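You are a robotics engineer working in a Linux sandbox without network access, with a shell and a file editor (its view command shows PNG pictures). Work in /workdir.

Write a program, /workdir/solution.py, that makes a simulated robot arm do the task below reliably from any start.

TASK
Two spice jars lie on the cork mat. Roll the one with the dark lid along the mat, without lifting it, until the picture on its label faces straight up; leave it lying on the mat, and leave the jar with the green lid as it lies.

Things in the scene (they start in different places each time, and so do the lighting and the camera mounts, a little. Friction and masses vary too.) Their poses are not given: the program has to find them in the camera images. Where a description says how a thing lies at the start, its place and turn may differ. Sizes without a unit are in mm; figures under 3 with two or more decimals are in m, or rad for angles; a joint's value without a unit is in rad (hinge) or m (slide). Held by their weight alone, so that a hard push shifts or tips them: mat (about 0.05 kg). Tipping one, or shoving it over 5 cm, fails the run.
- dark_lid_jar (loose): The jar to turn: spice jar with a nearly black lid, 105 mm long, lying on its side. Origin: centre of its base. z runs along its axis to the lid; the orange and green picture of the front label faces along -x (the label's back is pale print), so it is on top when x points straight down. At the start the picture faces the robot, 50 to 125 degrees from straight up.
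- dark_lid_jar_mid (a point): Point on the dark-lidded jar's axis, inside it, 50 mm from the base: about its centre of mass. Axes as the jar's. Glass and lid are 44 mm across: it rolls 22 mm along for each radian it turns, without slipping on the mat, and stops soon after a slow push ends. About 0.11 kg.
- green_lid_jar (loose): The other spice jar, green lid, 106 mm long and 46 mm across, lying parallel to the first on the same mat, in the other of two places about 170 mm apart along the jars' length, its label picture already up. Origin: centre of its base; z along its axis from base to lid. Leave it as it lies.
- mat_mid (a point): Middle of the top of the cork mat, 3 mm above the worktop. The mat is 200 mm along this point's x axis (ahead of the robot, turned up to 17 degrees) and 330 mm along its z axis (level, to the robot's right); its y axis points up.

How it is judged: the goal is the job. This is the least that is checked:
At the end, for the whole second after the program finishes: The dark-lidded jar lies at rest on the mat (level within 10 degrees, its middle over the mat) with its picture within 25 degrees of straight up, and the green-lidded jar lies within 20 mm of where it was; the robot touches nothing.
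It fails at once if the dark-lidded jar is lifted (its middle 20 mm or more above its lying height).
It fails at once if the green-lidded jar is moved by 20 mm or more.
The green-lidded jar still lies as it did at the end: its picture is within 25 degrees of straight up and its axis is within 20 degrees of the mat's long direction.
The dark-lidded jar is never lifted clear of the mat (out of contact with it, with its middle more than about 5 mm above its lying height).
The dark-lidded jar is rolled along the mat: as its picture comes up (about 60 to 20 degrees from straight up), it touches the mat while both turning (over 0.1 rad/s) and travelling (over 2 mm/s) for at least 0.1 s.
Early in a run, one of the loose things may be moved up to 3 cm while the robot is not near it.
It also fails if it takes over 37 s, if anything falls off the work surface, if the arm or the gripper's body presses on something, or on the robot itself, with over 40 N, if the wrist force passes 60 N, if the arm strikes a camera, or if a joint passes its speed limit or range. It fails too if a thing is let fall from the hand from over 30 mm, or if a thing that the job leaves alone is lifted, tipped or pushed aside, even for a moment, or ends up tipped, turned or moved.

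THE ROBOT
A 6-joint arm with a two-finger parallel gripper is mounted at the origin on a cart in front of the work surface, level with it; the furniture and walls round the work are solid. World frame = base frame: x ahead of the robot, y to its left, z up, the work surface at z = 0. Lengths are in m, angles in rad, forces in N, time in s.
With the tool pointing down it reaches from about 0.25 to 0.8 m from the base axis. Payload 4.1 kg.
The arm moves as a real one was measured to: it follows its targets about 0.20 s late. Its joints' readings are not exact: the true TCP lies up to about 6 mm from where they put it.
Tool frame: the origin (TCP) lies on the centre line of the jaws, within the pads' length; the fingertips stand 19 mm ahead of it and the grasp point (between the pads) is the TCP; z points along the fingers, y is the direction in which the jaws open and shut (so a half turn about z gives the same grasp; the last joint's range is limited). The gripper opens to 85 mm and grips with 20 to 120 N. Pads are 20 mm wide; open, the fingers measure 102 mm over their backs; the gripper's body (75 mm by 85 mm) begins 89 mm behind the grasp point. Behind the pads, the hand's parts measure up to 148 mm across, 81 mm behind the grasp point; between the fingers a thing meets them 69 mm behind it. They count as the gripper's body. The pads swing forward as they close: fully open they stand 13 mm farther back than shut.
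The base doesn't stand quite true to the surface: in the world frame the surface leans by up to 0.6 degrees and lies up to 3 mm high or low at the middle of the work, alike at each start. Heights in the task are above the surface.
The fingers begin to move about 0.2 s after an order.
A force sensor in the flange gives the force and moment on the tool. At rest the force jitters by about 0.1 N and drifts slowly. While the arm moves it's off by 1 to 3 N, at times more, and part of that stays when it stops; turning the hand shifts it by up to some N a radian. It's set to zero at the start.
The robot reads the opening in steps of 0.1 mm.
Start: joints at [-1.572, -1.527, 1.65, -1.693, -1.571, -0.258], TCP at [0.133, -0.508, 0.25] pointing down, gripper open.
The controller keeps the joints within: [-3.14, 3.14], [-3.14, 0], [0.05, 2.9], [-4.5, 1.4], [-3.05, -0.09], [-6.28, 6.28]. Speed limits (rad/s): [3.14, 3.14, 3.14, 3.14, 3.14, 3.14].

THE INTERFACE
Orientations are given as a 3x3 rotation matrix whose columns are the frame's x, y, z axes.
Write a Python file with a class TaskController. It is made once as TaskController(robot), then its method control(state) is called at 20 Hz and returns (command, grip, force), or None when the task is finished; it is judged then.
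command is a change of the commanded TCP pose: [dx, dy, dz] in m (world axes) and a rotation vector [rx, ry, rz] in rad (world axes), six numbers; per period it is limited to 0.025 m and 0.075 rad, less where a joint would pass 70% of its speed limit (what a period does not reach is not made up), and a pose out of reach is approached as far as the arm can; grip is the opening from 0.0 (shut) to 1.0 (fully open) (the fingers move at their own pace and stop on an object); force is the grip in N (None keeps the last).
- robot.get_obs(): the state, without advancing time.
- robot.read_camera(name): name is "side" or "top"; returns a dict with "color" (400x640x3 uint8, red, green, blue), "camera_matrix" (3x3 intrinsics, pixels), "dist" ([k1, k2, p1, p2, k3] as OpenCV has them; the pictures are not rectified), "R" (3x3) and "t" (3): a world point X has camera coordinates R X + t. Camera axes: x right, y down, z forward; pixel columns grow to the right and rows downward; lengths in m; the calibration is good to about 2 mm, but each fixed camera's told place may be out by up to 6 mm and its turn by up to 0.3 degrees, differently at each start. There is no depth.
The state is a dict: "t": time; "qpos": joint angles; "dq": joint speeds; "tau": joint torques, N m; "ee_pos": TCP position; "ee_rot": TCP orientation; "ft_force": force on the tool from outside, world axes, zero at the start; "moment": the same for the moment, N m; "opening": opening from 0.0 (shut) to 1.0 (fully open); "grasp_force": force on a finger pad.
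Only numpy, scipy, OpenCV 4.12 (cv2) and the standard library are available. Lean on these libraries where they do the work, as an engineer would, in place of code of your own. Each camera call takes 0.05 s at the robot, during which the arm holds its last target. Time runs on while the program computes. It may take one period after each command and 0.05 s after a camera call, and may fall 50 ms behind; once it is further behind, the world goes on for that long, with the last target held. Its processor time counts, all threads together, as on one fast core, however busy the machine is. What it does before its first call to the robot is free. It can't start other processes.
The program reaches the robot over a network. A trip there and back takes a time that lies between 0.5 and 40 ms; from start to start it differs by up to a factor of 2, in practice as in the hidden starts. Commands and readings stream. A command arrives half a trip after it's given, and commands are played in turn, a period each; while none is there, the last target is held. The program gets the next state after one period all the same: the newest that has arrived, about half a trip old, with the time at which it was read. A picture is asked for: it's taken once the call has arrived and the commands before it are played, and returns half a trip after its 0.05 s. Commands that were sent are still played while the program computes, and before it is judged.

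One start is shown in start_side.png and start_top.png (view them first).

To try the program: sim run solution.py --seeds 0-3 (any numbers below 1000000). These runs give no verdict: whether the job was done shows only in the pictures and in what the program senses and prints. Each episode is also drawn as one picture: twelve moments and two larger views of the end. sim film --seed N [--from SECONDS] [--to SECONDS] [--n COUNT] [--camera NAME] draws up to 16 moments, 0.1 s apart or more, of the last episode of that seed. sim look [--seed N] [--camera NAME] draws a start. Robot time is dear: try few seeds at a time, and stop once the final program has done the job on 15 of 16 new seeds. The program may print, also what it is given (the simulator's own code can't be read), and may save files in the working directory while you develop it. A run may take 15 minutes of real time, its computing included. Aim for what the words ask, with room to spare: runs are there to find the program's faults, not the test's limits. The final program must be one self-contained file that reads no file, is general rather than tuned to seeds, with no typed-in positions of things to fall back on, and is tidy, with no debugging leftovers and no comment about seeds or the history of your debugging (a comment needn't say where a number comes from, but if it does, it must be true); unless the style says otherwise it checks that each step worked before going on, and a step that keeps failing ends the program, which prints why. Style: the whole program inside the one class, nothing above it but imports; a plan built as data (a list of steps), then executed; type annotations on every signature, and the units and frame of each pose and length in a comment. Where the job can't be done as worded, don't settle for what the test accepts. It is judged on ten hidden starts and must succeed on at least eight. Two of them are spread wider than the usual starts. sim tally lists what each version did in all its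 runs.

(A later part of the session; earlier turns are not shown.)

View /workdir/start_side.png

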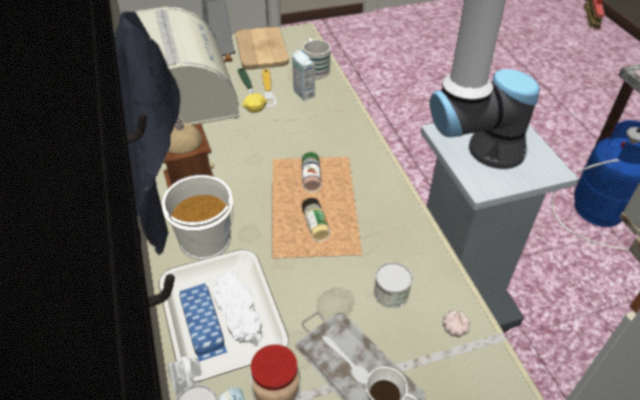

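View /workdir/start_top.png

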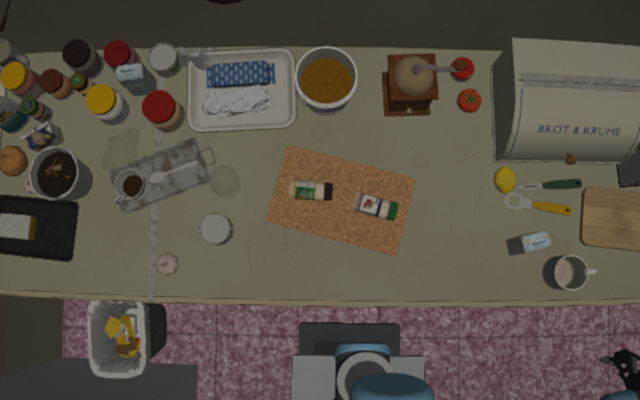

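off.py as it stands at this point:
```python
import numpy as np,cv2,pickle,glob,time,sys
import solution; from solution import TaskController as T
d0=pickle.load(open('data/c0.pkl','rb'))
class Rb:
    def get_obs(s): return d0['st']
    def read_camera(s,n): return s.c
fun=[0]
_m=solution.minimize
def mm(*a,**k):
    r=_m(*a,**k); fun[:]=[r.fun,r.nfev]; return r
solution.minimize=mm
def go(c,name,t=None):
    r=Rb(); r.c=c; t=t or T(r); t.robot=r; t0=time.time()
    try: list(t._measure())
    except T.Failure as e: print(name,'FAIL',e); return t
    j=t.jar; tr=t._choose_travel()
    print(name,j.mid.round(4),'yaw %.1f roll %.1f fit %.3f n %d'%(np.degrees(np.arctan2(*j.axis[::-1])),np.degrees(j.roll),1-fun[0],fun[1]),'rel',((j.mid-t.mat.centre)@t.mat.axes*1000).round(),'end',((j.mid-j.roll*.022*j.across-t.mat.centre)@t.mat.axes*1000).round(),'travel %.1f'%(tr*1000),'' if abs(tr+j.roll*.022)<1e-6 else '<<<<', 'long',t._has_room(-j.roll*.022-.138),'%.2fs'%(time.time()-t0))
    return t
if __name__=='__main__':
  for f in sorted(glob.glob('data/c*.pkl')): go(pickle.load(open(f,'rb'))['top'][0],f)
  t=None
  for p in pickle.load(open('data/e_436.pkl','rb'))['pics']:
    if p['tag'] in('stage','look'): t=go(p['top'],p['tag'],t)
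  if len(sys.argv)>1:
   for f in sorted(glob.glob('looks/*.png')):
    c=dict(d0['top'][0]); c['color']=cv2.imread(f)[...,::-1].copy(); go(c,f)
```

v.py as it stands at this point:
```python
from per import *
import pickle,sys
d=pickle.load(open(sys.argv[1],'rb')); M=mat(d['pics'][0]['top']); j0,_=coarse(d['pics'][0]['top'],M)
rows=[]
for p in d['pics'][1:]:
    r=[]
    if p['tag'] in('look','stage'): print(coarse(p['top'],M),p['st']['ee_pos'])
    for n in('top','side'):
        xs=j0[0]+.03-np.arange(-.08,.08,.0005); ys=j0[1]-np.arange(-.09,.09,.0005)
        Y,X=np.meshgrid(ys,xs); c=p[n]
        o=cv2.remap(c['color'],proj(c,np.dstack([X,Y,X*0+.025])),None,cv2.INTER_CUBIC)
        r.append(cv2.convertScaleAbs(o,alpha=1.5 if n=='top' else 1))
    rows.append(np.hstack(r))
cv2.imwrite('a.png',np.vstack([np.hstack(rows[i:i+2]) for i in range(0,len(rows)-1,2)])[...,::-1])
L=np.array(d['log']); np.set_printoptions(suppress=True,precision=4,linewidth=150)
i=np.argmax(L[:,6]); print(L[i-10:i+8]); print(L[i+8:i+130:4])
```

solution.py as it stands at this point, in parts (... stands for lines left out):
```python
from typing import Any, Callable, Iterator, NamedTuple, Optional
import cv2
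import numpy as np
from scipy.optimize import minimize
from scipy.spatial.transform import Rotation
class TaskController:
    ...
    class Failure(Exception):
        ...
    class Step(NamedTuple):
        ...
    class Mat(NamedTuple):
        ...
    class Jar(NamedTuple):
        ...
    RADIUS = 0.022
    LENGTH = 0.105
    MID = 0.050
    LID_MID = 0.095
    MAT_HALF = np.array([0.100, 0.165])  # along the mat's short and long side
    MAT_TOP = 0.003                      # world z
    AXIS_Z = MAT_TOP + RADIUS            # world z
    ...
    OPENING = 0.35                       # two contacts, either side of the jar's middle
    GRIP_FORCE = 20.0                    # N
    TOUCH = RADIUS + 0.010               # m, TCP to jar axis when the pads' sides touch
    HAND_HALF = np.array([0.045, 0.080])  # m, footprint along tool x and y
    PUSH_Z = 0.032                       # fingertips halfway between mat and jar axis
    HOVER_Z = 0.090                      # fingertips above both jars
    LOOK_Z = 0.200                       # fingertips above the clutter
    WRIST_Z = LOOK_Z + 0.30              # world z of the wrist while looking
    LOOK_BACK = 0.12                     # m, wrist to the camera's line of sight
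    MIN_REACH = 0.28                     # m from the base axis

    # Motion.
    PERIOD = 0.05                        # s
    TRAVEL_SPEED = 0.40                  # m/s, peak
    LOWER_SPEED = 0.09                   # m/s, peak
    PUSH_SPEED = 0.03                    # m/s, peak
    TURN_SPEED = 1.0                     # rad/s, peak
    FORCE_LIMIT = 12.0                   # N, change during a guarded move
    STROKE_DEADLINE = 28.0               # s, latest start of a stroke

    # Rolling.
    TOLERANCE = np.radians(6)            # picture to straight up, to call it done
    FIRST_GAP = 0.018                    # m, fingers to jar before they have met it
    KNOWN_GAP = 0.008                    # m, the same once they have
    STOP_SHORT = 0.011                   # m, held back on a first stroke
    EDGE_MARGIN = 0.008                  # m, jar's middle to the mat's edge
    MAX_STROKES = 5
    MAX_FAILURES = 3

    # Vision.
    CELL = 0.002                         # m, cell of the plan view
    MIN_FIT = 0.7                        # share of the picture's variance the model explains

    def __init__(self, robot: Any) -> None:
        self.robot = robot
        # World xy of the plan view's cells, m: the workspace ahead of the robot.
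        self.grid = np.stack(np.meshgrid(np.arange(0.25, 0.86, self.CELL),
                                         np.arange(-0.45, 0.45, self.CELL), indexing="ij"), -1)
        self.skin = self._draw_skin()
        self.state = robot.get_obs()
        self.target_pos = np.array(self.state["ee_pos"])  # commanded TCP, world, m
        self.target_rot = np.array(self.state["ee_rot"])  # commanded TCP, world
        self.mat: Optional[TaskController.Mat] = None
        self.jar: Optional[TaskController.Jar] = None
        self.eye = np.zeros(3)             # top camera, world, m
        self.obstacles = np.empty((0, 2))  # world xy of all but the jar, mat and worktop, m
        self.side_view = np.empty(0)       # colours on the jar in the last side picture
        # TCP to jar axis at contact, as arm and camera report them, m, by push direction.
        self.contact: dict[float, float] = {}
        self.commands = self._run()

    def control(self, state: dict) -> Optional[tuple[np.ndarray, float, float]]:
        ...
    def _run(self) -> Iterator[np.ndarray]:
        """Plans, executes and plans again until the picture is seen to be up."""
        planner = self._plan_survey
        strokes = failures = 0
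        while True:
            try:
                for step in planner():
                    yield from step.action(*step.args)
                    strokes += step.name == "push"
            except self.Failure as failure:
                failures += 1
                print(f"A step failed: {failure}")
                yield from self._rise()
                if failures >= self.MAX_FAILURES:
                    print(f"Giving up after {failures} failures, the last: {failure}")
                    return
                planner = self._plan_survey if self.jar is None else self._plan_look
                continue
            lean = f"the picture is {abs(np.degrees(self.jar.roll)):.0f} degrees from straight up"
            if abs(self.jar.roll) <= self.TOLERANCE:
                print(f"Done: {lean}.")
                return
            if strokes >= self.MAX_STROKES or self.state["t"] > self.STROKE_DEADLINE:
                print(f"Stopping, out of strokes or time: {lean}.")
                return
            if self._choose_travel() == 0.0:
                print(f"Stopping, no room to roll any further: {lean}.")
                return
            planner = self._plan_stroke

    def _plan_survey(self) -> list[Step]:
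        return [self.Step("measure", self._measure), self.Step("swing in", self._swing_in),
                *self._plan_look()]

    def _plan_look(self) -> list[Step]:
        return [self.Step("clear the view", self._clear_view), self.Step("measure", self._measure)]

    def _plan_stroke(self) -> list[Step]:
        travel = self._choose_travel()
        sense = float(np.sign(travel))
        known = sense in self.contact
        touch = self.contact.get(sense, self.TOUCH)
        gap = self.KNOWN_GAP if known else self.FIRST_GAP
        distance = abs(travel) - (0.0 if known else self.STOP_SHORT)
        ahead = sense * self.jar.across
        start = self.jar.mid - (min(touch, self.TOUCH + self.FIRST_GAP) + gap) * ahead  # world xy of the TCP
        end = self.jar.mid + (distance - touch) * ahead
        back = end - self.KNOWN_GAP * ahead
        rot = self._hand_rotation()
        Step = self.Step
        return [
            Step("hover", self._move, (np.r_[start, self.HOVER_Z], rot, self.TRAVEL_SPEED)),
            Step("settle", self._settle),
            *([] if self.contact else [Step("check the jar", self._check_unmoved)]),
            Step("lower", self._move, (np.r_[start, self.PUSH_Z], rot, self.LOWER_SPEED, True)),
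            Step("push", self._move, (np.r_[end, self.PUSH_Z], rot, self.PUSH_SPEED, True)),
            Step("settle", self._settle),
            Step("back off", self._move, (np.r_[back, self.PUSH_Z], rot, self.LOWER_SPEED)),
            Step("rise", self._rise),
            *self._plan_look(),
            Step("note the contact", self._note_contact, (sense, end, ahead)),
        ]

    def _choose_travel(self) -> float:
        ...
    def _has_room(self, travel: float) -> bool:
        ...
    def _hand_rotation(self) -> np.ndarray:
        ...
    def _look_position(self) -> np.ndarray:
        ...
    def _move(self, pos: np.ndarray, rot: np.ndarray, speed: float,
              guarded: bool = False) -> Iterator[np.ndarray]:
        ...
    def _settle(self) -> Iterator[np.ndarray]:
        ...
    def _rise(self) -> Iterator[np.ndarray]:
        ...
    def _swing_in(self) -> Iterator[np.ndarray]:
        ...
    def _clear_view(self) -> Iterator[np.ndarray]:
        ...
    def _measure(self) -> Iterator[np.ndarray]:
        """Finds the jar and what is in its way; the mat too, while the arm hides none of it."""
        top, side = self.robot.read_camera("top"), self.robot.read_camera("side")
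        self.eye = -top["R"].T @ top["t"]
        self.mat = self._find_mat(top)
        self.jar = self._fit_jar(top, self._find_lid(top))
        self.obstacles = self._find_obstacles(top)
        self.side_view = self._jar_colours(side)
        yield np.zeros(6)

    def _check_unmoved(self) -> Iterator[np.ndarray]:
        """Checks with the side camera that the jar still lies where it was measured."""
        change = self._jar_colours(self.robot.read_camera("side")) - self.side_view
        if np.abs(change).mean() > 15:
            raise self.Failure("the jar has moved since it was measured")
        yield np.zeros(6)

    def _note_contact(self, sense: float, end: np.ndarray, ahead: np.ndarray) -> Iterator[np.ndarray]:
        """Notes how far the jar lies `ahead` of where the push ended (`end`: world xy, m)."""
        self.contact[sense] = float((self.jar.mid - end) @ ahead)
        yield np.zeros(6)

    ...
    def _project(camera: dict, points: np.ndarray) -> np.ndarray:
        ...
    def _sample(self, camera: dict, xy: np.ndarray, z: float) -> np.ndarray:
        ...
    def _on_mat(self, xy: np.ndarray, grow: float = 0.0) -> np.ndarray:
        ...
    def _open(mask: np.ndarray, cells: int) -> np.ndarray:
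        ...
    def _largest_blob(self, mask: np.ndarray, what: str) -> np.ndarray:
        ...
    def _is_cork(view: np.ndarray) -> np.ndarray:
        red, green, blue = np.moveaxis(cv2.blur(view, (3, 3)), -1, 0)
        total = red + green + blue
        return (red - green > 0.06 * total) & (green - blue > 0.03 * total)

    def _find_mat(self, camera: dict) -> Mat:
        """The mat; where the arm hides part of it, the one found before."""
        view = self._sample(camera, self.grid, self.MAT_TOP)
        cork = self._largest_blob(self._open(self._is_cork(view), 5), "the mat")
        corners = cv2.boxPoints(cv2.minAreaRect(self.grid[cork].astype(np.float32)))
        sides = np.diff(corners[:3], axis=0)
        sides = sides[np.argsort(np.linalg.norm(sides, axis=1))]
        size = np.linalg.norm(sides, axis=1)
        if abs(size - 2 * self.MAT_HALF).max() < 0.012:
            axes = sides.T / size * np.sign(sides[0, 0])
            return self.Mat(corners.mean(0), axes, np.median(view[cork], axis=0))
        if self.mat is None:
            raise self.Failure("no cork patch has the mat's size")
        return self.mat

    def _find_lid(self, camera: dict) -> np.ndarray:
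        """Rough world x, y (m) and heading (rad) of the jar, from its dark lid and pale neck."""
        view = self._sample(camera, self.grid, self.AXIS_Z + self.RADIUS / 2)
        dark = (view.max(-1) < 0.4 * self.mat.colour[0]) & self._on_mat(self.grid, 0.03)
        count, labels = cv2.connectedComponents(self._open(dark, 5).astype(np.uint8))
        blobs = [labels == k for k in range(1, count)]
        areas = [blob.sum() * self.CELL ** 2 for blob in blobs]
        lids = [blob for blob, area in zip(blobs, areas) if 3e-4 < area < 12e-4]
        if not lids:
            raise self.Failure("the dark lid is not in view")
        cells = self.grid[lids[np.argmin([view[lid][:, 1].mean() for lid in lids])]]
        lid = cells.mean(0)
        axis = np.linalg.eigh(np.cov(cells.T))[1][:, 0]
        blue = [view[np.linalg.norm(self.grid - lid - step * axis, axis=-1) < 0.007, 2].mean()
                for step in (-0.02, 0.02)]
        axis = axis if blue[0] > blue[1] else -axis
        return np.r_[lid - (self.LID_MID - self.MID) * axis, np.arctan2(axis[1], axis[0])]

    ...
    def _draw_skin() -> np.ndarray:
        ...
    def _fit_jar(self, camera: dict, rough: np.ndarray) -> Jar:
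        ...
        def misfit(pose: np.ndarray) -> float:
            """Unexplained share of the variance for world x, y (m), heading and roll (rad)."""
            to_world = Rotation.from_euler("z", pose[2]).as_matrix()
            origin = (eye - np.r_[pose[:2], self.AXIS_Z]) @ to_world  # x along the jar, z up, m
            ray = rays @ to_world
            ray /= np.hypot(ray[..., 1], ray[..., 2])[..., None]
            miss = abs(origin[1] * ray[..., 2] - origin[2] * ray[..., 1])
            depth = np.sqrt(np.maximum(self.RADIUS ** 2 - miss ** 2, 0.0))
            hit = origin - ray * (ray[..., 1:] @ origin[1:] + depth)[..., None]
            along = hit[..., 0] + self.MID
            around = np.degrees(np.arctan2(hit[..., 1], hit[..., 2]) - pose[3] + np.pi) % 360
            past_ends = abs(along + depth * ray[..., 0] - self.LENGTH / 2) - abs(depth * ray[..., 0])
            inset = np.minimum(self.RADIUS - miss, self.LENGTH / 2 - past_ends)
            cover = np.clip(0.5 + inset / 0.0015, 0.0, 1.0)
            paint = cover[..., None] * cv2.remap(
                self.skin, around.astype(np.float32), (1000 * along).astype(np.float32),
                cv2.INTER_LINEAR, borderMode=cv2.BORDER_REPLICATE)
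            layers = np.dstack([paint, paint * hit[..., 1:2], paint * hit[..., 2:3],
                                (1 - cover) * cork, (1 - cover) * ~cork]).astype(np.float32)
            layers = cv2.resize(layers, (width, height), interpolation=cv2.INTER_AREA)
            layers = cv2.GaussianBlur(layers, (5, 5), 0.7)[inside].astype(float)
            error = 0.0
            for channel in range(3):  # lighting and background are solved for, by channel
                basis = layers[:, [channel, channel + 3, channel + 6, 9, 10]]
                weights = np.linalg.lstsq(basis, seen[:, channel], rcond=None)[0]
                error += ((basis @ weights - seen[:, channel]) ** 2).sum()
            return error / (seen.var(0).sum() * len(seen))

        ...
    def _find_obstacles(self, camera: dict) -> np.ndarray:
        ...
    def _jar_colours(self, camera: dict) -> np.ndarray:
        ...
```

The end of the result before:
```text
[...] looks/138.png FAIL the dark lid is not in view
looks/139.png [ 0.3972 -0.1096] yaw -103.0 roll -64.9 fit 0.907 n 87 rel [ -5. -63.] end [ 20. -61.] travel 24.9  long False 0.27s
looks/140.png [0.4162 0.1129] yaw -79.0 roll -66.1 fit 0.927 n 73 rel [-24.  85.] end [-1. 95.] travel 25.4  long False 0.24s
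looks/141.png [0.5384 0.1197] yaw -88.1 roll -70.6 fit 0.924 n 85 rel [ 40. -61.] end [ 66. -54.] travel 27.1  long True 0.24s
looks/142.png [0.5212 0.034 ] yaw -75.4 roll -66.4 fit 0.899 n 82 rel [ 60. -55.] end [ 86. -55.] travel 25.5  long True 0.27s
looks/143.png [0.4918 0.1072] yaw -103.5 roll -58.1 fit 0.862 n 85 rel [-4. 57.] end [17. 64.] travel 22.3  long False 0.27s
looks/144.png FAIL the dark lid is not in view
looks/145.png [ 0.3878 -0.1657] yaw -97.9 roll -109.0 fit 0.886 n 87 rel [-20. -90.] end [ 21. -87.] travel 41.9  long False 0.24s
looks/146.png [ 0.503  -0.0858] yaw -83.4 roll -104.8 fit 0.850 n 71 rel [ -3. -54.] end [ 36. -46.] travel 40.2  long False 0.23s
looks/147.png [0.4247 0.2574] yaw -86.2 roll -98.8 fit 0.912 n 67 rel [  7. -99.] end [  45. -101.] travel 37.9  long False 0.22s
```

```bash
cd /workdir; cat > l.py <<'E'
from off import *
ims=[]
for s in (100,122,125,138,144,113):
    c=dict(d0['top'][0]); c['color']=cv2.imread(f'looks/{s}.png')[...,::-1].copy(); t=go(c,s)
    v=t._sample(c,t.grid,.036); on=t._on_mat(t.grid,0); b=cv2.blur(v,(5,5)); m=np.where(on,b.max(-1),999); i=np.unravel_index(m.argmin(),m.shape)
    print(t.mat.colour,b[i]); ii=np.argwhere(on).mean(0).astype(int)
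    ims.append(cv2.resize(np.pad(v,((100,100),(0,0),(0,0)))[ii[0]+25:ii[0]+175,ii[1]-100:ii[1]+100][::-1,::-1],None,fx=2.5,fy=2.5))
cv2.imwrite('a.png',np.vstack([np.hstack(ims[:3]),np.hstack(ims[3:])])[...,::-1].astype(np.uint8))
E
python3 l.py
```

View /workdir/a.png

```text
100 FAIL the dark lid is not in view
[129.  99.  67.] [52.84 45.24 35.84]
122 FAIL the dark lid is not in view
[141. 105.  73.] [59.4  49.36 38.92]
125 FAIL the dark lid is not in view
[134. 103.  71.] [53.36 47.36 38.8 ]
138 FAIL the dark lid is not in view
[133.  97.  65.] [55.8  47.72 37.6 ]
144 FAIL the dark lid is not in view
[134. 102.  69.] [51.04 44.28 35.72]
113 [ 0.553  -0.1907] yaw -84.1 roll -63.6 fit 0.816 n 58 rel [-36.  83.] end [-12.  81.] travel 24.4  long False 0.23s
[120.  90.  58.] [37.64 32.36 26.48]
```

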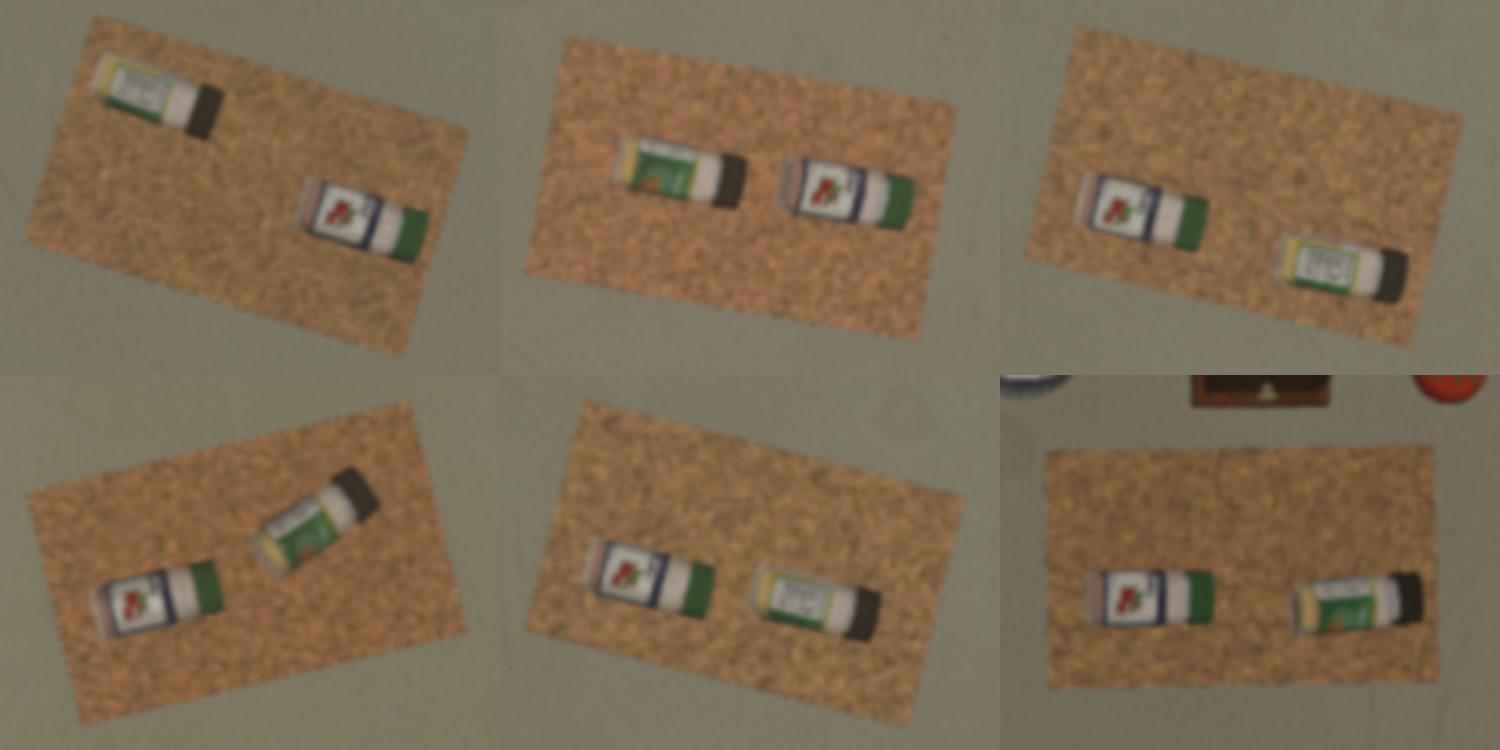

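```bash
cd /workdir; python3 - <<'E'
s=open('solution.py').read()
a=s.index('        dark = (view.max(-1) < 0.4'); b=s.index('        return np.r_[lid - (self.LID_MID')
s=s[:a]+'''        dark = (view.max(-1) < 0.62 * self.mat.colour[0]) & (view[..., 1] < view[..., 0] + 4)
        dark = self._open(dark & self._on_mat(self.grid, 0.03), 5)
        count, labels = cv2.connectedComponents(dark.astype(np.uint8))
        candidates = []
        for label in range(1, count):
            cells = self.grid[labels == label]
            if not 3e-4 < len(cells) * self.CELL ** 2 < 13e-4:  # m^2
                continue
            lid, axis = cells.mean(0), np.linalg.eigh(np.cov(cells.T))[1][:, 0]
            for way in (axis, -axis):
                neck = np.linalg.norm(self.grid - (lid - 0.02 * way), axis=-1) < 0.007
                candidates.append((view[neck, 2].mean(), tuple(lid), tuple(way)))
        if not candidates:
            raise self.Failure("the dark lid is not in view")
        lid, axis = np.array(max(candidates)[1:])
'''+s[b:]
s=s.replace("paint * hit[..., 2:3],\n","paint * hit[..., 2:3], cover,\n").replace("channel + 6, 9, 10]]","channel + 6, 9, 10, 11]]").replace("# lighting and background","# lighting, glare and background")
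s=s.replace('"""Finds the jar and what is in its way; the mat too, while the arm hides none of it."""','"""Finds the mat, the jar and what is in the jar\'s way."""')
open('solution.py','w').write(s)
E
OMP_NUM_THREADS=1 python3 off.py 1 | cut -c1-140
cat > mkdbg.py <<'E'
s=open('solution.py').read()
s+='''
import pickle
_B=TaskController
class TaskController(_B):
    def _measure(s):
        try:
            yield from _B._measure(s)
        finally:
            s.pics=getattr(s,'pics',[])+[{n:s.robot.read_camera(n) for n in('top',)}]
            s.tag=getattr(s,'tag',None) or '%d_%d'%tuple(s.mat.centre*1e4)
            pickle.dump(s.pics,open('data/r_%s.pkl'%s.tag,'wb'))
        j=s.jar
        print('t %.1f'%s.state['t'],s.tag,j.mid.round(4),'yaw %.1f roll %.1f'%(np.degrees(np.arctan2(*j.axis[::-1])),np.degrees(j.roll)),'rel',((j.mid-s.mat.centre)@s.mat.axes*1000).round(),'mat',s.mat.centre.round(4),'travel %.1f'%(1000*s._choose_travel()),{k:round(v*1000,1) for k,v in s.contact.items()})
    def _jar_colours(s,c):
        r=_B._jar_colours(s,c)
        if s.state['ee_pos'][2]<.1: print('side change %.1f'%np.abs(r-s.side_view).mean())
        return r
'''
open('dbg.py','w').write(s)
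E
python3 mkdbg.py; sim run dbg.py --seeds 1,107,126,138
```

```text
data/c0.pkl [0.6627 0.0745] yaw -75.2 roll -80.8 fit 0.946 n 55 rel [54. 67.] end [85. 67.] travel 31.0  long False 0.21s
data/c1.pkl [ 0.55   -0.1924] yaw -105.8 roll -103.4 fit 0.931 n 77 rel [ 29. -97.] end [ 69. -96.] travel 39.7  long True 0.25s
data/c2.pkl [ 0.5813 -0.1827] yaw -99.8 roll -62.3 fit 0.922 n 77 rel [-22.  54.] end [ 1. 59.] travel 23.9  long False 0.23s
data/c3.pkl [ 0.5081 -0.093 ] yaw -83.7 roll -53.7 fit 0.925 n 77 rel [  7. -77.] end [ 27. -70.] travel 20.6  long False 0.23s
data/c4.pkl [ 0.4354 -0.0032] yaw -98.2 roll -61.8 fit 0.931 n 85 rel [-41. -69.] end [-18. -66.] travel 23.7  long False 0.28s
data/c5.pkl [0.5525 0.0734] yaw -112.4 roll -52.4 fit 0.923 n 100 rel [ 3. 84.] end [22. 78.] travel 20.1  long False 0.28s
stage [ 0.4352 -0.0031] yaw -98.1 roll -61.4 fit 0.931 n 88 rel [-42. -69.] end [-18. -66.] travel 23.6  long False 0.22s
look [ 0.448  -0.0047] yaw -97.9 roll -30.4 fit 0.923 n 85 rel [-29. -67.] end [-17. -66.] travel 11.7  long False 0.21s
look [ 0.466 -0.007] yaw -97.8 roll 12.7 fit 0.911 n 83 rel [-11. -65.] end [-16. -65.] travel -4.9  long False 0.21s
look [ 0.4836 -0.0094] yaw -98.0 roll 58.4 fit 0.931 n 92 rel [  7. -63.] end [-15. -66.] travel -22.4  long False 0.24s
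look [ 0.5011 -0.012 ] yaw -98.0 roll 110.6 fit 0.934 n 86 rel [ 25. -61.] end [-18. -66.] travel -42.5  long False 0.22s
looks/100.png [0.5012 0.1217] yaw -110.2 roll -115.2 fit 0.920 n 81 rel [47. 96.] end [92. 94.] travel 44.2  long True 0.24s
looks/101.png [ 0.5216 -0.0883] yaw -64.5 roll -74.9 fit 0.879 n 70 rel [25. 63.] end [51. 51.] travel 28.8  long True 0.24s
looks/102.png [ 0.4131 -0.1795] yaw -112.7 roll -90.7 fit 0.920 n 72 rel [-20. -78.] end [ 13. -88.] travel 34.8  long False 0.24s
looks/103.png [ 0.5049 -0.0443] yaw -63.3 roll -96.4 fit 0.909 n 89 rel [ 13. -58.] end [ 48. -67.] travel 37.0  long True 0.28s
looks/104.png [0.4843 0.0721] yaw -109.8 roll -79.6 fit 0.944 n 59 rel [-16.  72.] end [15. 68.] travel 30.6  long False 0.21s
looks/105.png [0.5675 0.048 ] yaw -86.1 roll -87.9 fit 0.940 n 81 rel [38. 68.] end [72. 66.] travel 33.8  long True 0.22s
looks/106.png [0.4525 0.1433] yaw -70.1 roll -59.7 fit 0.922 n 63 rel [-41.  96.] end [-20. 105.] travel 22.9  long False 0.24s
looks/107.png [ 0.5019 -0.0608] yaw -97.0 roll -123.9 fit 0.917 n 75 rel [19. 73.] end [65. 85.] travel 47.6  long True 0.22s
looks/108.png [ 0.4624 -0.0979] yaw -71.3 roll -115.2 fit 0.923 n 78 rel [ 18. -42.] end [ 57. -23.] travel 44.2  long True 0.26s
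looks/109.png [0.5229 0.0966] yaw -90.6 roll -82.8 fit 0.933 n 91 rel [46. 98.] end [ 77. 102.] travel 31.8  long True 0.22s
looks/110.png [0.4423 0.0785] yaw -77.2 roll -98.6 fit 0.915 n 82 rel [-46.  58.] end [-9. 68.] travel 37.9  long False 0.25s
looks/111.png [ 0.5131 -0.085 ] yaw -103.3 roll -123.6 fit 0.908 n 89 rel [-17. -77.] end [ 28. -61.] travel 47.4  long False 0.26s
looks/112.png [0.3728 0.1723] yaw -103.5 roll -66.0 fit 0.938 n 62 rel [-51.  61.] end [-26.  62.] travel 25.3  long False 0.22s
looks/113.png [ 0.5528 -0.1907] yaw -84.0 roll -62.7 fit 0.858 n 72 rel [-36.  83.] end [-12.  81.] travel 24.1  long False 0.21s
looks/114.png [0.5031 0.0423] yaw -97.0 roll -85.3 fit 0.946 n 74 rel [ 12. -68.] end [ 44. -61.] travel 32.7  long True 0.22s
looks/115.png [ 0.5041 -0.0369] yaw -79.9 roll -77.5 fit 0.944 n 74 rel [41. 23.] end [71. 23.] travel 29.8  long False 0.23s
looks/116.png [0.457  0.1292] yaw -62.6 roll -88.5 fit 0.931 n 58 rel [-33.  60.] end [ 0. 52.] travel 34.0  long False 0.24s
looks/117.png [ 0.3876 -0.22  ] yaw -100.4 roll -78.6 fit 0.887 n 57 rel [-25. -72.] end [  5. -74.] travel 30.2  long False 0.20s
looks/118.png [ 0.4429 -0.0127] yaw -97.1 roll -119.6 fit 0.924 n 77 rel [ 38. -48.] end [ 84. -44.] travel 45.9  long True 0.22s
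looks/119.png [0.5322 0.0645] yaw -94.5 roll -49.9 fit 0.935 n 60 rel [-22.  84.] end [-3. 86.] travel 19.2  long False 0.19s
looks/120.png [ 0.4438 -0.0455] yaw -78.9 roll -75.5 fit 0.913 n 61 rel [-33. -75.] end [ -4. -79.] travel 29.0  long False 0.21s
looks/121.png [ 0.5233 -0.0186] yaw -99.4 roll -75.7 fit 0.921 n 72 rel [ 3. 73.] end [32. 79.] travel 29.1  long False 0.23s
looks/122.png [ 0.5234 -0.0209] yaw -101.3 roll -51.8 fit 0.926 n 66 rel [ 2. 58.] end [22. 58.] travel 19.9  long False 0.22s
looks/123.png [ 0.4389 -0.1048] yaw -103.4 roll -69.9 fit 0.913 n 85 rel [-11. -88.] end [ 16. -89.] travel 26.9  long False 0.24s
looks/124.png [0.526  0.1878] yaw -91.5 roll -91.5 fit 0.942 n 73 rel [ 40. -62.] end [ 75. -56.] travel 35.1  long True 0.21s
looks/125.png [ 0.4063 -0.1051] yaw -100.7 roll -117.0 fit 0.903 n 64 rel [-48. -83.] end [ -3. -81.] travel 44.9  long False 0.21s
looks/126.png [0.5332 0.156 ] yaw -70.9 roll -120.3 fit 0.926 n 55 rel [ 51. -97.] end [  97. -100.] travel -92.0 <<<< long True 0.26s
looks/127.png [0.5506 0.0877] yaw -70.3 roll -111.3 fit 0.925 n 83 rel [ 22. -77.] end [ 65. -82.] travel 42.8  long True 0.27s
looks/128.png [0.5113 0.1013] yaw -86.7 roll -112.6 fit 0.921 n 67 rel [-2. 89.] end [41. 94.] travel 43.2  long False 0.20s
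looks/129.png [ 0.3868 -0.2004] yaw -56.2 roll -76.2 fit 0.908 n 62 rel [-5. 70.] end [22. 59.] travel 29.3  long False 0.27s
looks/130.png [ 0.4851 -0.0127] yaw -82.9 roll -86.5 fit 0.932 n 68 rel [20. 61.] end [52. 67.] travel 33.2  long True 0.22s
looks/131.png [ 0.5615 -0.0258] yaw -114.3 roll -91.6 fit 0.941 n 61 rel [-30.  76.] end [ 5. 69.] travel 35.2  long False 0.24s
looks/132.png [0.5042 0.0747] yaw -84.3 roll -121.2 fit 0.914 n 68 rel [ 43. -87.] end [ 90. -83.] travel 46.6  long True 0.22s
looks/133.png [ 0.4454 -0.0082] yaw -93.8 roll -113.9 fit 0.921 n 77 rel [-39.  68.] end [ 4. 73.] travel 43.7  long False 0.23s
looks/134.png [0.4443 0.0967] yaw -71.5 roll -95.7 fit 0.934 n 64 rel [-40. -51.] end [ -4. -57.] travel 36.8  long False 0.23s
looks/135.png [0.5037 0.0719] yaw -73.0 roll -85.4 fit 0.925 n 68 rel [ 55. -90.] end [ 87. -91.] travel 32.8  long True 0.25s
looks/136.png [ 0.4951 -0.1414] yaw -81.4 roll -64.8 fit 0.889 n 62 rel [ -6. -76.] end [ 18. -69.] travel 24.9  long False 0.21s
looks/137.png [0.4869 0.0412] yaw -80.8 roll -72.7 fit 0.945 n 59 rel [ 11. -83.] end [ 38. -85.] travel 27.9  long False 0.20s
looks/138.png [0.4989 0.0211] yaw -55.2 roll -60.2 fit 0.913 n 63 rel [15. 56.] end [37. 47.] travel 23.1  long True 0.25s
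looks/139.png [ 0.3971 -0.1096] yaw -102.9 roll -64.5 fit 0.915 n 69 rel [ -5. -63.] end [ 19. -61.] travel 24.8  long False 0.22s
looks/140.png [0.4162 0.1129] yaw -79.0 roll -65.9 fit 0.927 n 64 rel [-25.  85.] end [-1. 95.] travel 25.3  long False 0.21s
looks/141.png [0.5384 0.1197] yaw -88.0 roll -70.5 fit 0.924 n 80 rel [ 40. -61.] end [ 66. -54.] travel 27.1  long True 0.22s
looks/142.png [0.5209 0.034 ] yaw -75.3 roll -65.3 fit 0.931 n 62 rel [ 60. -55.] end [ 85. -55.] travel 25.1  long True 0.23s
looks/143.png [0.4918 0.1072] yaw -103.4 roll -57.5 fit 0.919 n 57 rel [-4. 57.] end [17. 64.] travel 22.1  long False 0.21s
looks/144.png [ 0.4461 -0.0542] yaw -103.7 roll -110.4 fit 0.912 n 55 rel [-20. -56.] end [ 23. -55.] travel 42.4  long False 0.21s
looks/145.png [ 0.3877 -0.1656] yaw -97.8 roll -108.1 fit 0.891 n 67 rel [-21. -90.] end [ 21. -87.] travel 41.5  long False 0.22s
looks/146.png [ 0.5029 -0.0859] yaw -83.4 roll -103.3 fit 0.884 n 63 rel [ -4. -54.] end [ 35. -46.] travel 39.7  long False 0.21s
looks/147.png [0.4247 0.2574] yaw -86.3 roll -98.5 fit 0.917 n 72 rel [  7. -99.] end [  45. -101.] travel 37.8  long False 0.22s
seed 1: ran (19.57 s, 0.64 s of it while the program computed)
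  peaks (forces smoothed over 0.04 s; joint_speed as a share of its limit): {'wrist_N': 1.35, 'joint_speed': 0.46}
  printed:
    t 0.3 5927_1245 [0.6627 0.0745] yaw -75.2 roll -80.8 rel [54. 67.] mat [0.5927 0.1245] travel 31.0 {}
    t 4.9 5927_1245 [0.6627 0.0745] yaw -75.2 roll -80.8 rel [54. 67.] mat [0.5928 0.1246] travel 31.0 {}
    side change 3.9
    t 11.9 5927_1245 [0.6812 0.0795] yaw -75.1 roll -32.6 rel [74. 67.] mat [0.5927 0.1245] travel 12.5 {}
    t 18.1 5927_1245 [0.6929 0.0828] yaw -75.0 roll -5.0 rel [86. 67.] mat [0.5927 0.1247] travel 1.9 {1.0: 31.1}
    Done: the picture is 5 degrees from straight up.
seed 107: ran (19.34 s, 0.6 s of it while the program computed)
  peaks (forces smoothed over 0.04 s; joint_speed as a share of its limit): {'wrist_N': 1.37, 'joint_speed': 0.31}
  printed:
    t 0.3 4992_132 [ 0.5274 -0.0584] yaw -96.8 roll -125.3 rel [18. 75.] mat [0.4993 0.0132] travel 48.1 {}
    t 4.0 4992_132 [ 0.5274 -0.0584] yaw -96.9 roll -125.5 rel [18. 75.] mat [0.4993 0.0132] travel 48.2 {}
    side change 1.9
    t 11.8 4992_132 [ 0.5629 -0.0624] yaw -96.8 roll -34.7 rel [53. 84.] mat [0.4992 0.0132] travel 13.3 {}
    t 17.9 4992_132 [ 0.5757 -0.0636] yaw -96.5 roll -3.8 rel [65. 87.] mat [0.4992 0.0133] travel 1.5 {1.0: 30.5}
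    Done: the picture is 4 degrees from straight up.
seed 126: ran (22.62 s, 0.83 s of it while the program computed)
  peaks (forces smoothed over 0.04 s; joint_speed as a share of its limit): {'wrist_N': 1.39, 'joint_speed': 0.48}
  printed:
    t 0.3 5252_340 [0.5463 0.1424] yaw -70.6 roll -120.4 rel [ 51. -98.] mat [0.5253 0.0341] travel -92.0 {}
    t 4.8 5252_340 [0.5462 0.1424] yaw -70.6 roll -120.3 rel [ 51. -98.] mat [0.5253 0.034 ] travel -92.0 {}
    side change 9.7
    t 15.2 5252_340 [0.4715 0.1157] yaw -70.4 roll 30.3 rel [-28. -94.] mat [0.5253 0.0339] travel -11.6 {}
    t 21.2 5252_340 [0.4606 0.1118] yaw -70.4 roll -0.0 rel [-40. -93.] mat [0.5253 0.0339] travel 0.0 {-1.0: 30.3}
    Done: the picture is 0 degrees from straight up.
seed 138: ran (23.77 s, 1.02 s of it while the program computed)
  peaks (forces smoothed over 0.04 s; joint_speed as a share of its limit): {'wrist_N': 1.44, 'joint_speed': 0.48}
  printed:
    t 0.3 5084_625 [0.5373 0.0126] yaw -53.6 roll -61.4 rel [15. 56.] mat [0.5085 0.0626] travel 23.6 {}
    t 4.2 5084_625 [0.5372 0.0127] yaw -53.6 roll -61.3 rel [15. 56.] mat [0.5084 0.0626] travel 23.5 {}
    side change 1.8
    t 10.7 5084_625 [0.5456 0.0189] yaw -53.9 roll -36.0 rel [24. 52.] mat [0.5086 0.0626] travel 13.8 {}
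    t 16.8 5084_625 [0.5566 0.0271] yaw -54.2 roll -7.2 rel [37. 47.] mat [0.5083 0.0625] travel 2.8 {1.0: 29.9}
    t 22.4 5084_625 [0.5586 0.0287] yaw -54.0 roll -1.7 rel [40. 46.] mat [0.5076 0.0623] travel 0.0 {1.0: 29.9}
    Done: the picture is 2 degrees from straight up.
seed 1 drawn, picture: /workdir/pics/film_11_1.png
seed 107 drawn, picture: /workdir/pics/film_11_107.png
seed 126 drawn, picture: /workdir/pics/film_11_126.png
seed 138 drawn, picture: /workdir/pics/film_11_138.png
4 run
```

View /workdir/pics/film_11_126.png

View /workdir/pics/film_11_1.png

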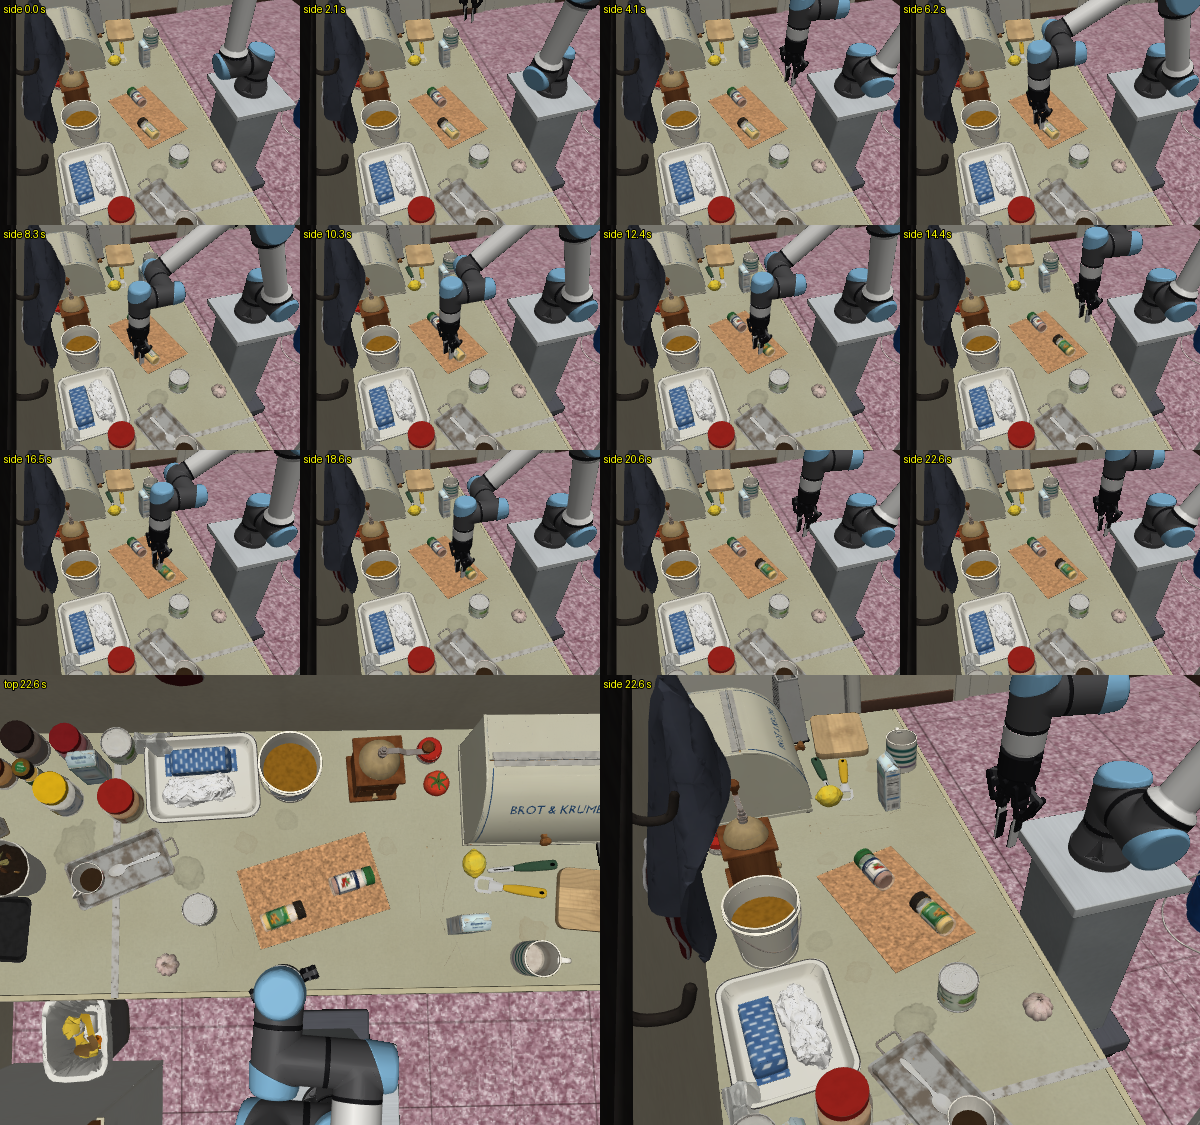

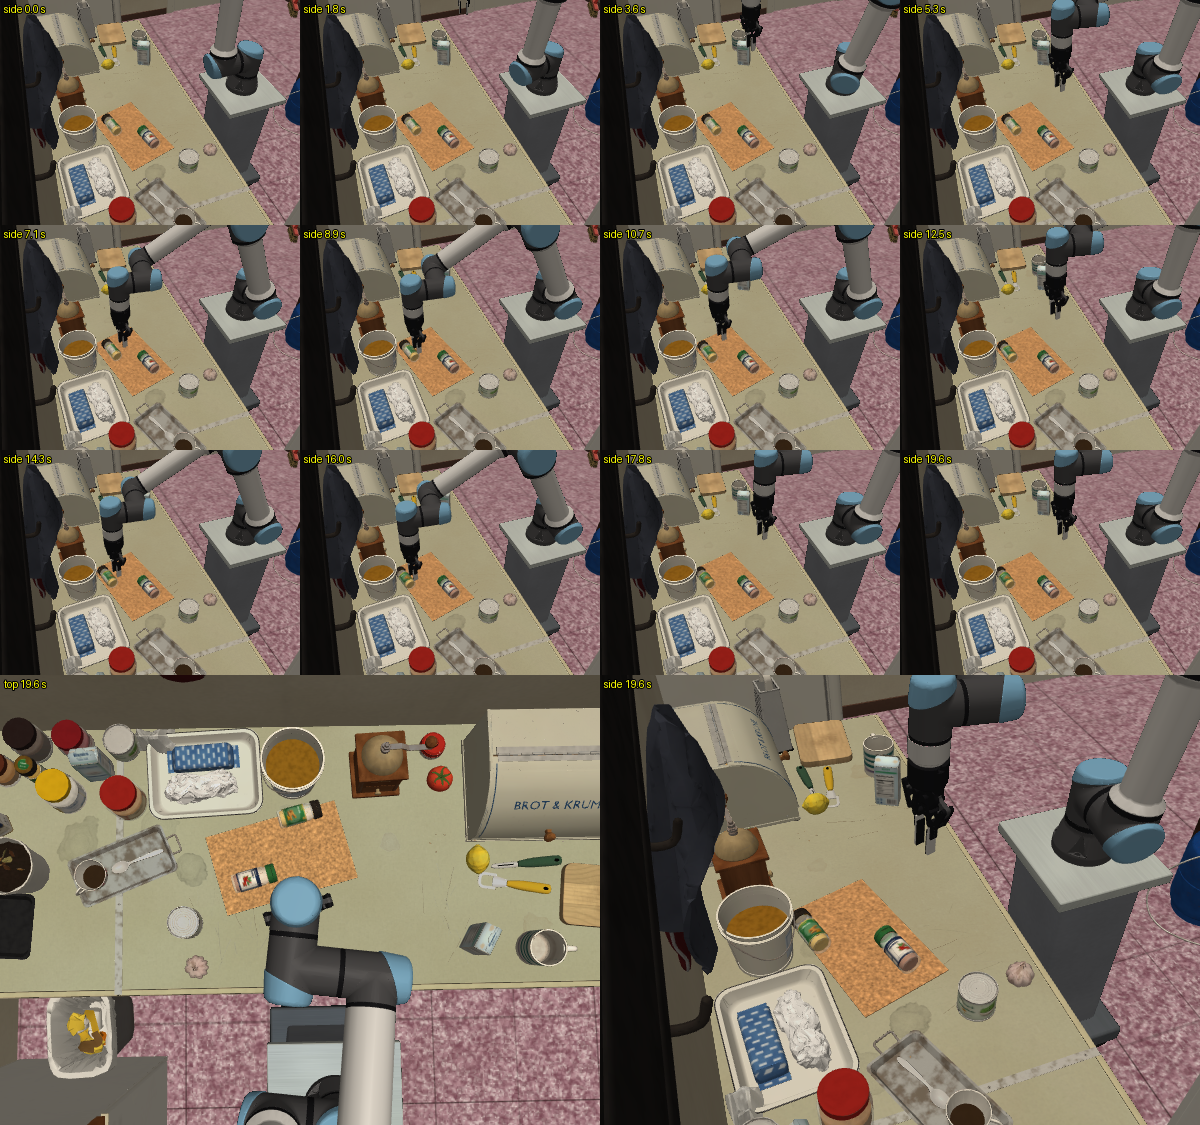

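```bash
cd /workdir; python3 - <<'E'
s=open('solution.py').read()
def rep(a,b):
    global s
    assert s.count(a)==1,a
    s=s.replace(a,b)
rep("MIN_REACH = 0.28 ","MIN_REACH = 0.26 ")
rep("    STROKE_DEADLINE = 28.0               # s, latest start of a stroke\n","    DEADLINE = 35.0                      # s, by when the last stroke must be over\n    STROKE_OVERHEAD = 6.5                # s, a stroke without the rolling itself\n")
rep("    MAX_STROKES = 5\n","")
rep("np.arange(0.25, 0.86, self.CELL)","np.arange(0.22, 0.86, self.CELL)")
rep("np.arange(-0.45, 0.45, self.CELL)","np.arange(-0.48, 0.48, self.CELL)")
a=s.index("        planner = self._plan_survey\n"); b=s.index("    def _plan_survey")
s=s[:a]+'''        plan = self._plan_survey()
        failures = 0
        while True:
            try:
                for step in plan:
                    yield from step.action(*step.args)
            except self.Failure as failure:
                failures += 1
                print(f"Step '{step.name}' failed: {failure}.")
                yield from self._rise()
                if failures >= self.MAX_FAILURES or self.state["t"] > self.DEADLINE - self.STROKE_OVERHEAD / 2:
                    print("Giving up: too many failures or no time left.")
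                    return
                plan = self._plan_survey() if self.jar is None else self._plan_look()
                continue
            lean = f"the picture is {abs(np.degrees(self.jar.roll)):.0f} degrees from straight up"
            if abs(self.jar.roll) <= self.TOLERANCE:
                print(f"Done: {lean}.")
                return
            travel = self._choose_travel()
            if travel == 0.0:
                print(f"Stopping, no room to roll any further: {lean}.")
                return
            duration = self.STROKE_OVERHEAD + np.pi / 2 * abs(travel) / self.PUSH_SPEED
            if self.state["t"] + duration > self.DEADLINE:
                print(f"Stopping, no time for another stroke: {lean}.")
                return
            plan = self._plan_stroke(travel)

'''+s[b:]
rep('''    def _plan_stroke(self) -> list[Step]:
        travel = self._choose_travel()
''','''    def _plan_stroke(self, travel: float) -> list[Step]:
        """One push that rolls the jar by `travel` (m along `across`), and a look at the result."""
''')
rep("        start = self.jar.mid - (min(touch, self.TOUCH + self.FIRST_GAP) + gap) * ahead  # world xy of the TCP\n","        # World xy of the TCP, m.\n        start = self.jar.mid - (touch + gap) * ahead\n")
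rep('''*([] if self.contact else [Step("check the jar", self._check_unmoved)]),''','''*([] if self.approached else [Step("check the jar", self._check_unmoved)]),''')
rep("        # TCP to jar axis at contact, as","        self.approached = False            # whether the hand has been close to the jar\n        # TCP to jar axis at contact, as")
rep('''        change = self._jar_colours(''','''        self.approached = True
        change = self._jar_colours(''')
rep('''        self.contact[sense] = float((self.jar.mid - end) @ ahead)
''','''        touch = float((self.jar.mid - end) @ ahead)
        if abs(touch - self.TOUCH) > self.FIRST_GAP:
            self.contact.clear()
            raise self.Failure("the jar is not where the push should have left it")
        self.contact[sense] = touch
''')
rep('''        red, green, blue = np.moveaxis(cv2.blur(view, (3, 3)), -1, 0)
        total = red + green + blue
        return (red - green > 0.06 * total) & (green - blue > 0.03 * total)
''','''        """The orange cells of a plan view, judged against the worktop that fills most of it."""
        red, green, blue = np.moveaxis(cv2.blur(view, (3, 3)), -1, 0)
        redness = (red - green) / (red + green + blue + 1)
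        return (redness > np.median(redness) + 0.045) & (green > 1.1 * blue)
''')
rep('''        """The mat; where the arm hides part of it, the one found before."""''','''        """The mat. The arm may hide part of it, so an earlier find stands unless it has clearly moved."""''')
rep('''        if abs(size - 2 * self.MAT_HALF).max() < 0.012:
''','''        moved = self.mat is None or np.linalg.norm(corners.mean(0) - self.mat.centre) > 0.008
        if moved and abs(size - 2 * self.MAT_HALF).max() < 0.012:
''')
open('solution.py','w').write(s)
E
OMP_NUM_THREADS=1 python3 off.py 1 > o.txt; grep -c travel o.txt; grep -E 'FAIL|<<<' o.txt; head -3 o.txt
python3 mkdbg.py; cp dbg.py edge.py; cat >> edge.py <<'E'
_C=TaskController
class TaskController(_C):
    n=0
    def _plan_stroke(s,travel):
        s.n+=1
        if s.n==1:
            rel=(s.jar.mid-s.mat.centre)@s.mat.axes[:,0]
            travel=(0.092-rel)/(s.jar.across@s.mat.axes[:,0])+s.STOP_SHORT+.0015
        return _C._plan_stroke(s,travel)
E
sim run edge.py --seeds 108,101
```

```text
59
looks/126.png [0.5332 0.156 ] yaw -70.9 roll -120.3 fit 0.926 n 55 rel [ 51. -97.] end [ 97. -99.] travel -92.0 <<<< long True 0.23s
data/c0.pkl [0.6627 0.0745] yaw -75.2 roll -80.8 fit 0.946 n 55 rel [54. 67.] end [85. 67.] travel 31.0  long False 0.26s
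data/c1.pkl [ 0.55   -0.1924] yaw -105.7 roll -103.3 fit 0.931 n 85 rel [ 29. -97.] end [ 69. -96.] travel 39.7  long True 0.28s
data/c2.pkl [ 0.5813 -0.1827] yaw -99.8 roll -62.3 fit 0.922 n 77 rel [-22.  54.] end [ 1. 59.] travel 23.9  long False 0.25s
seed 108: ran (30.08 s, 0.79 s of it while the program computed)
  peaks (forces smoothed over 0.04 s; joint_speed as a share of its limit): {'wrist_N': 1.39, 'joint_speed': 0.43}
  printed:
    t 0.3 4741_-430 [ 0.487 -0.088] yaw -68.8 roll -117.5 rel [ 17. -44.] mat [ 0.4741 -0.0431] travel 45.1 {}
    t 4.3 4741_-430 [ 0.487 -0.088] yaw -68.8 roll -117.0 rel [ 17. -44.] mat [ 0.4741 -0.0431] travel 44.9 {}
    side change 2.0
    t 14.8 4741_-430 [ 0.5661 -0.0573] yaw -69.3 roll 97.3 rel [93. -6.] mat [ 0.4741 -0.0431] travel -37.4 {}
    t 22.5 4741_-430 [ 0.5402 -0.0672] yaw -68.7 roll 25.0 rel [ 68. -18.] mat [ 0.4741 -0.0431] travel -9.6 {1.0: 31.4}
    t 28.7 4741_-430 [ 0.5312 -0.0708] yaw -68.7 roll -1.0 rel [ 59. -23.] mat [ 0.4741 -0.0431] travel 0.0 {1.0: 31.4, -1.0: 33.3}
    Done: the picture is 1 degrees from straight up.
seed 101: ran (30.39 s, 0.87 s of it while the program computed)
  peaks (forces smoothed over 0.04 s; joint_speed as a share of its limit): {'wrist_N': 1.33, 'joint_speed': 0.44}
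  printed:
    t 0.3 5340_-356 [ 0.5626 -0.0994] yaw -62.6 roll -76.7 rel [25. 65.] mat [ 0.5341 -0.0356] travel 29.5 {}
    t 4.2 5340_-356 [ 0.5626 -0.0995] yaw -62.6 roll -76.6 rel [25. 65.] mat [ 0.5341 -0.0356] travel 29.4 {}
    side change 1.9
    t 14.3 5340_-356 [ 0.6291 -0.0651] yaw -63.1 roll 116.6 rel [93. 35.] mat [ 0.5341 -0.0356] travel -44.8 {}
    t 22.7 5340_-356 [ 0.5983 -0.0811] yaw -62.3 roll 24.8 rel [62. 49.] mat [ 0.5341 -0.0356] travel -9.5 {1.0: 31.9}
    t 29.0 5340_-356 [ 0.5899 -0.0857] yaw -62.2 roll -3.0 rel [53. 53.] mat [ 0.5341 -0.0356] travel 1.2 {1.0: 31.9, -1.0: 33.0}
    Done: the picture is 3 degrees from straight up.
seed 101 drawn, picture: /workdir/pics/film_13_101.png
seed 108 drawn, picture: /workdir/pics/film_13_108.png
2 run
```

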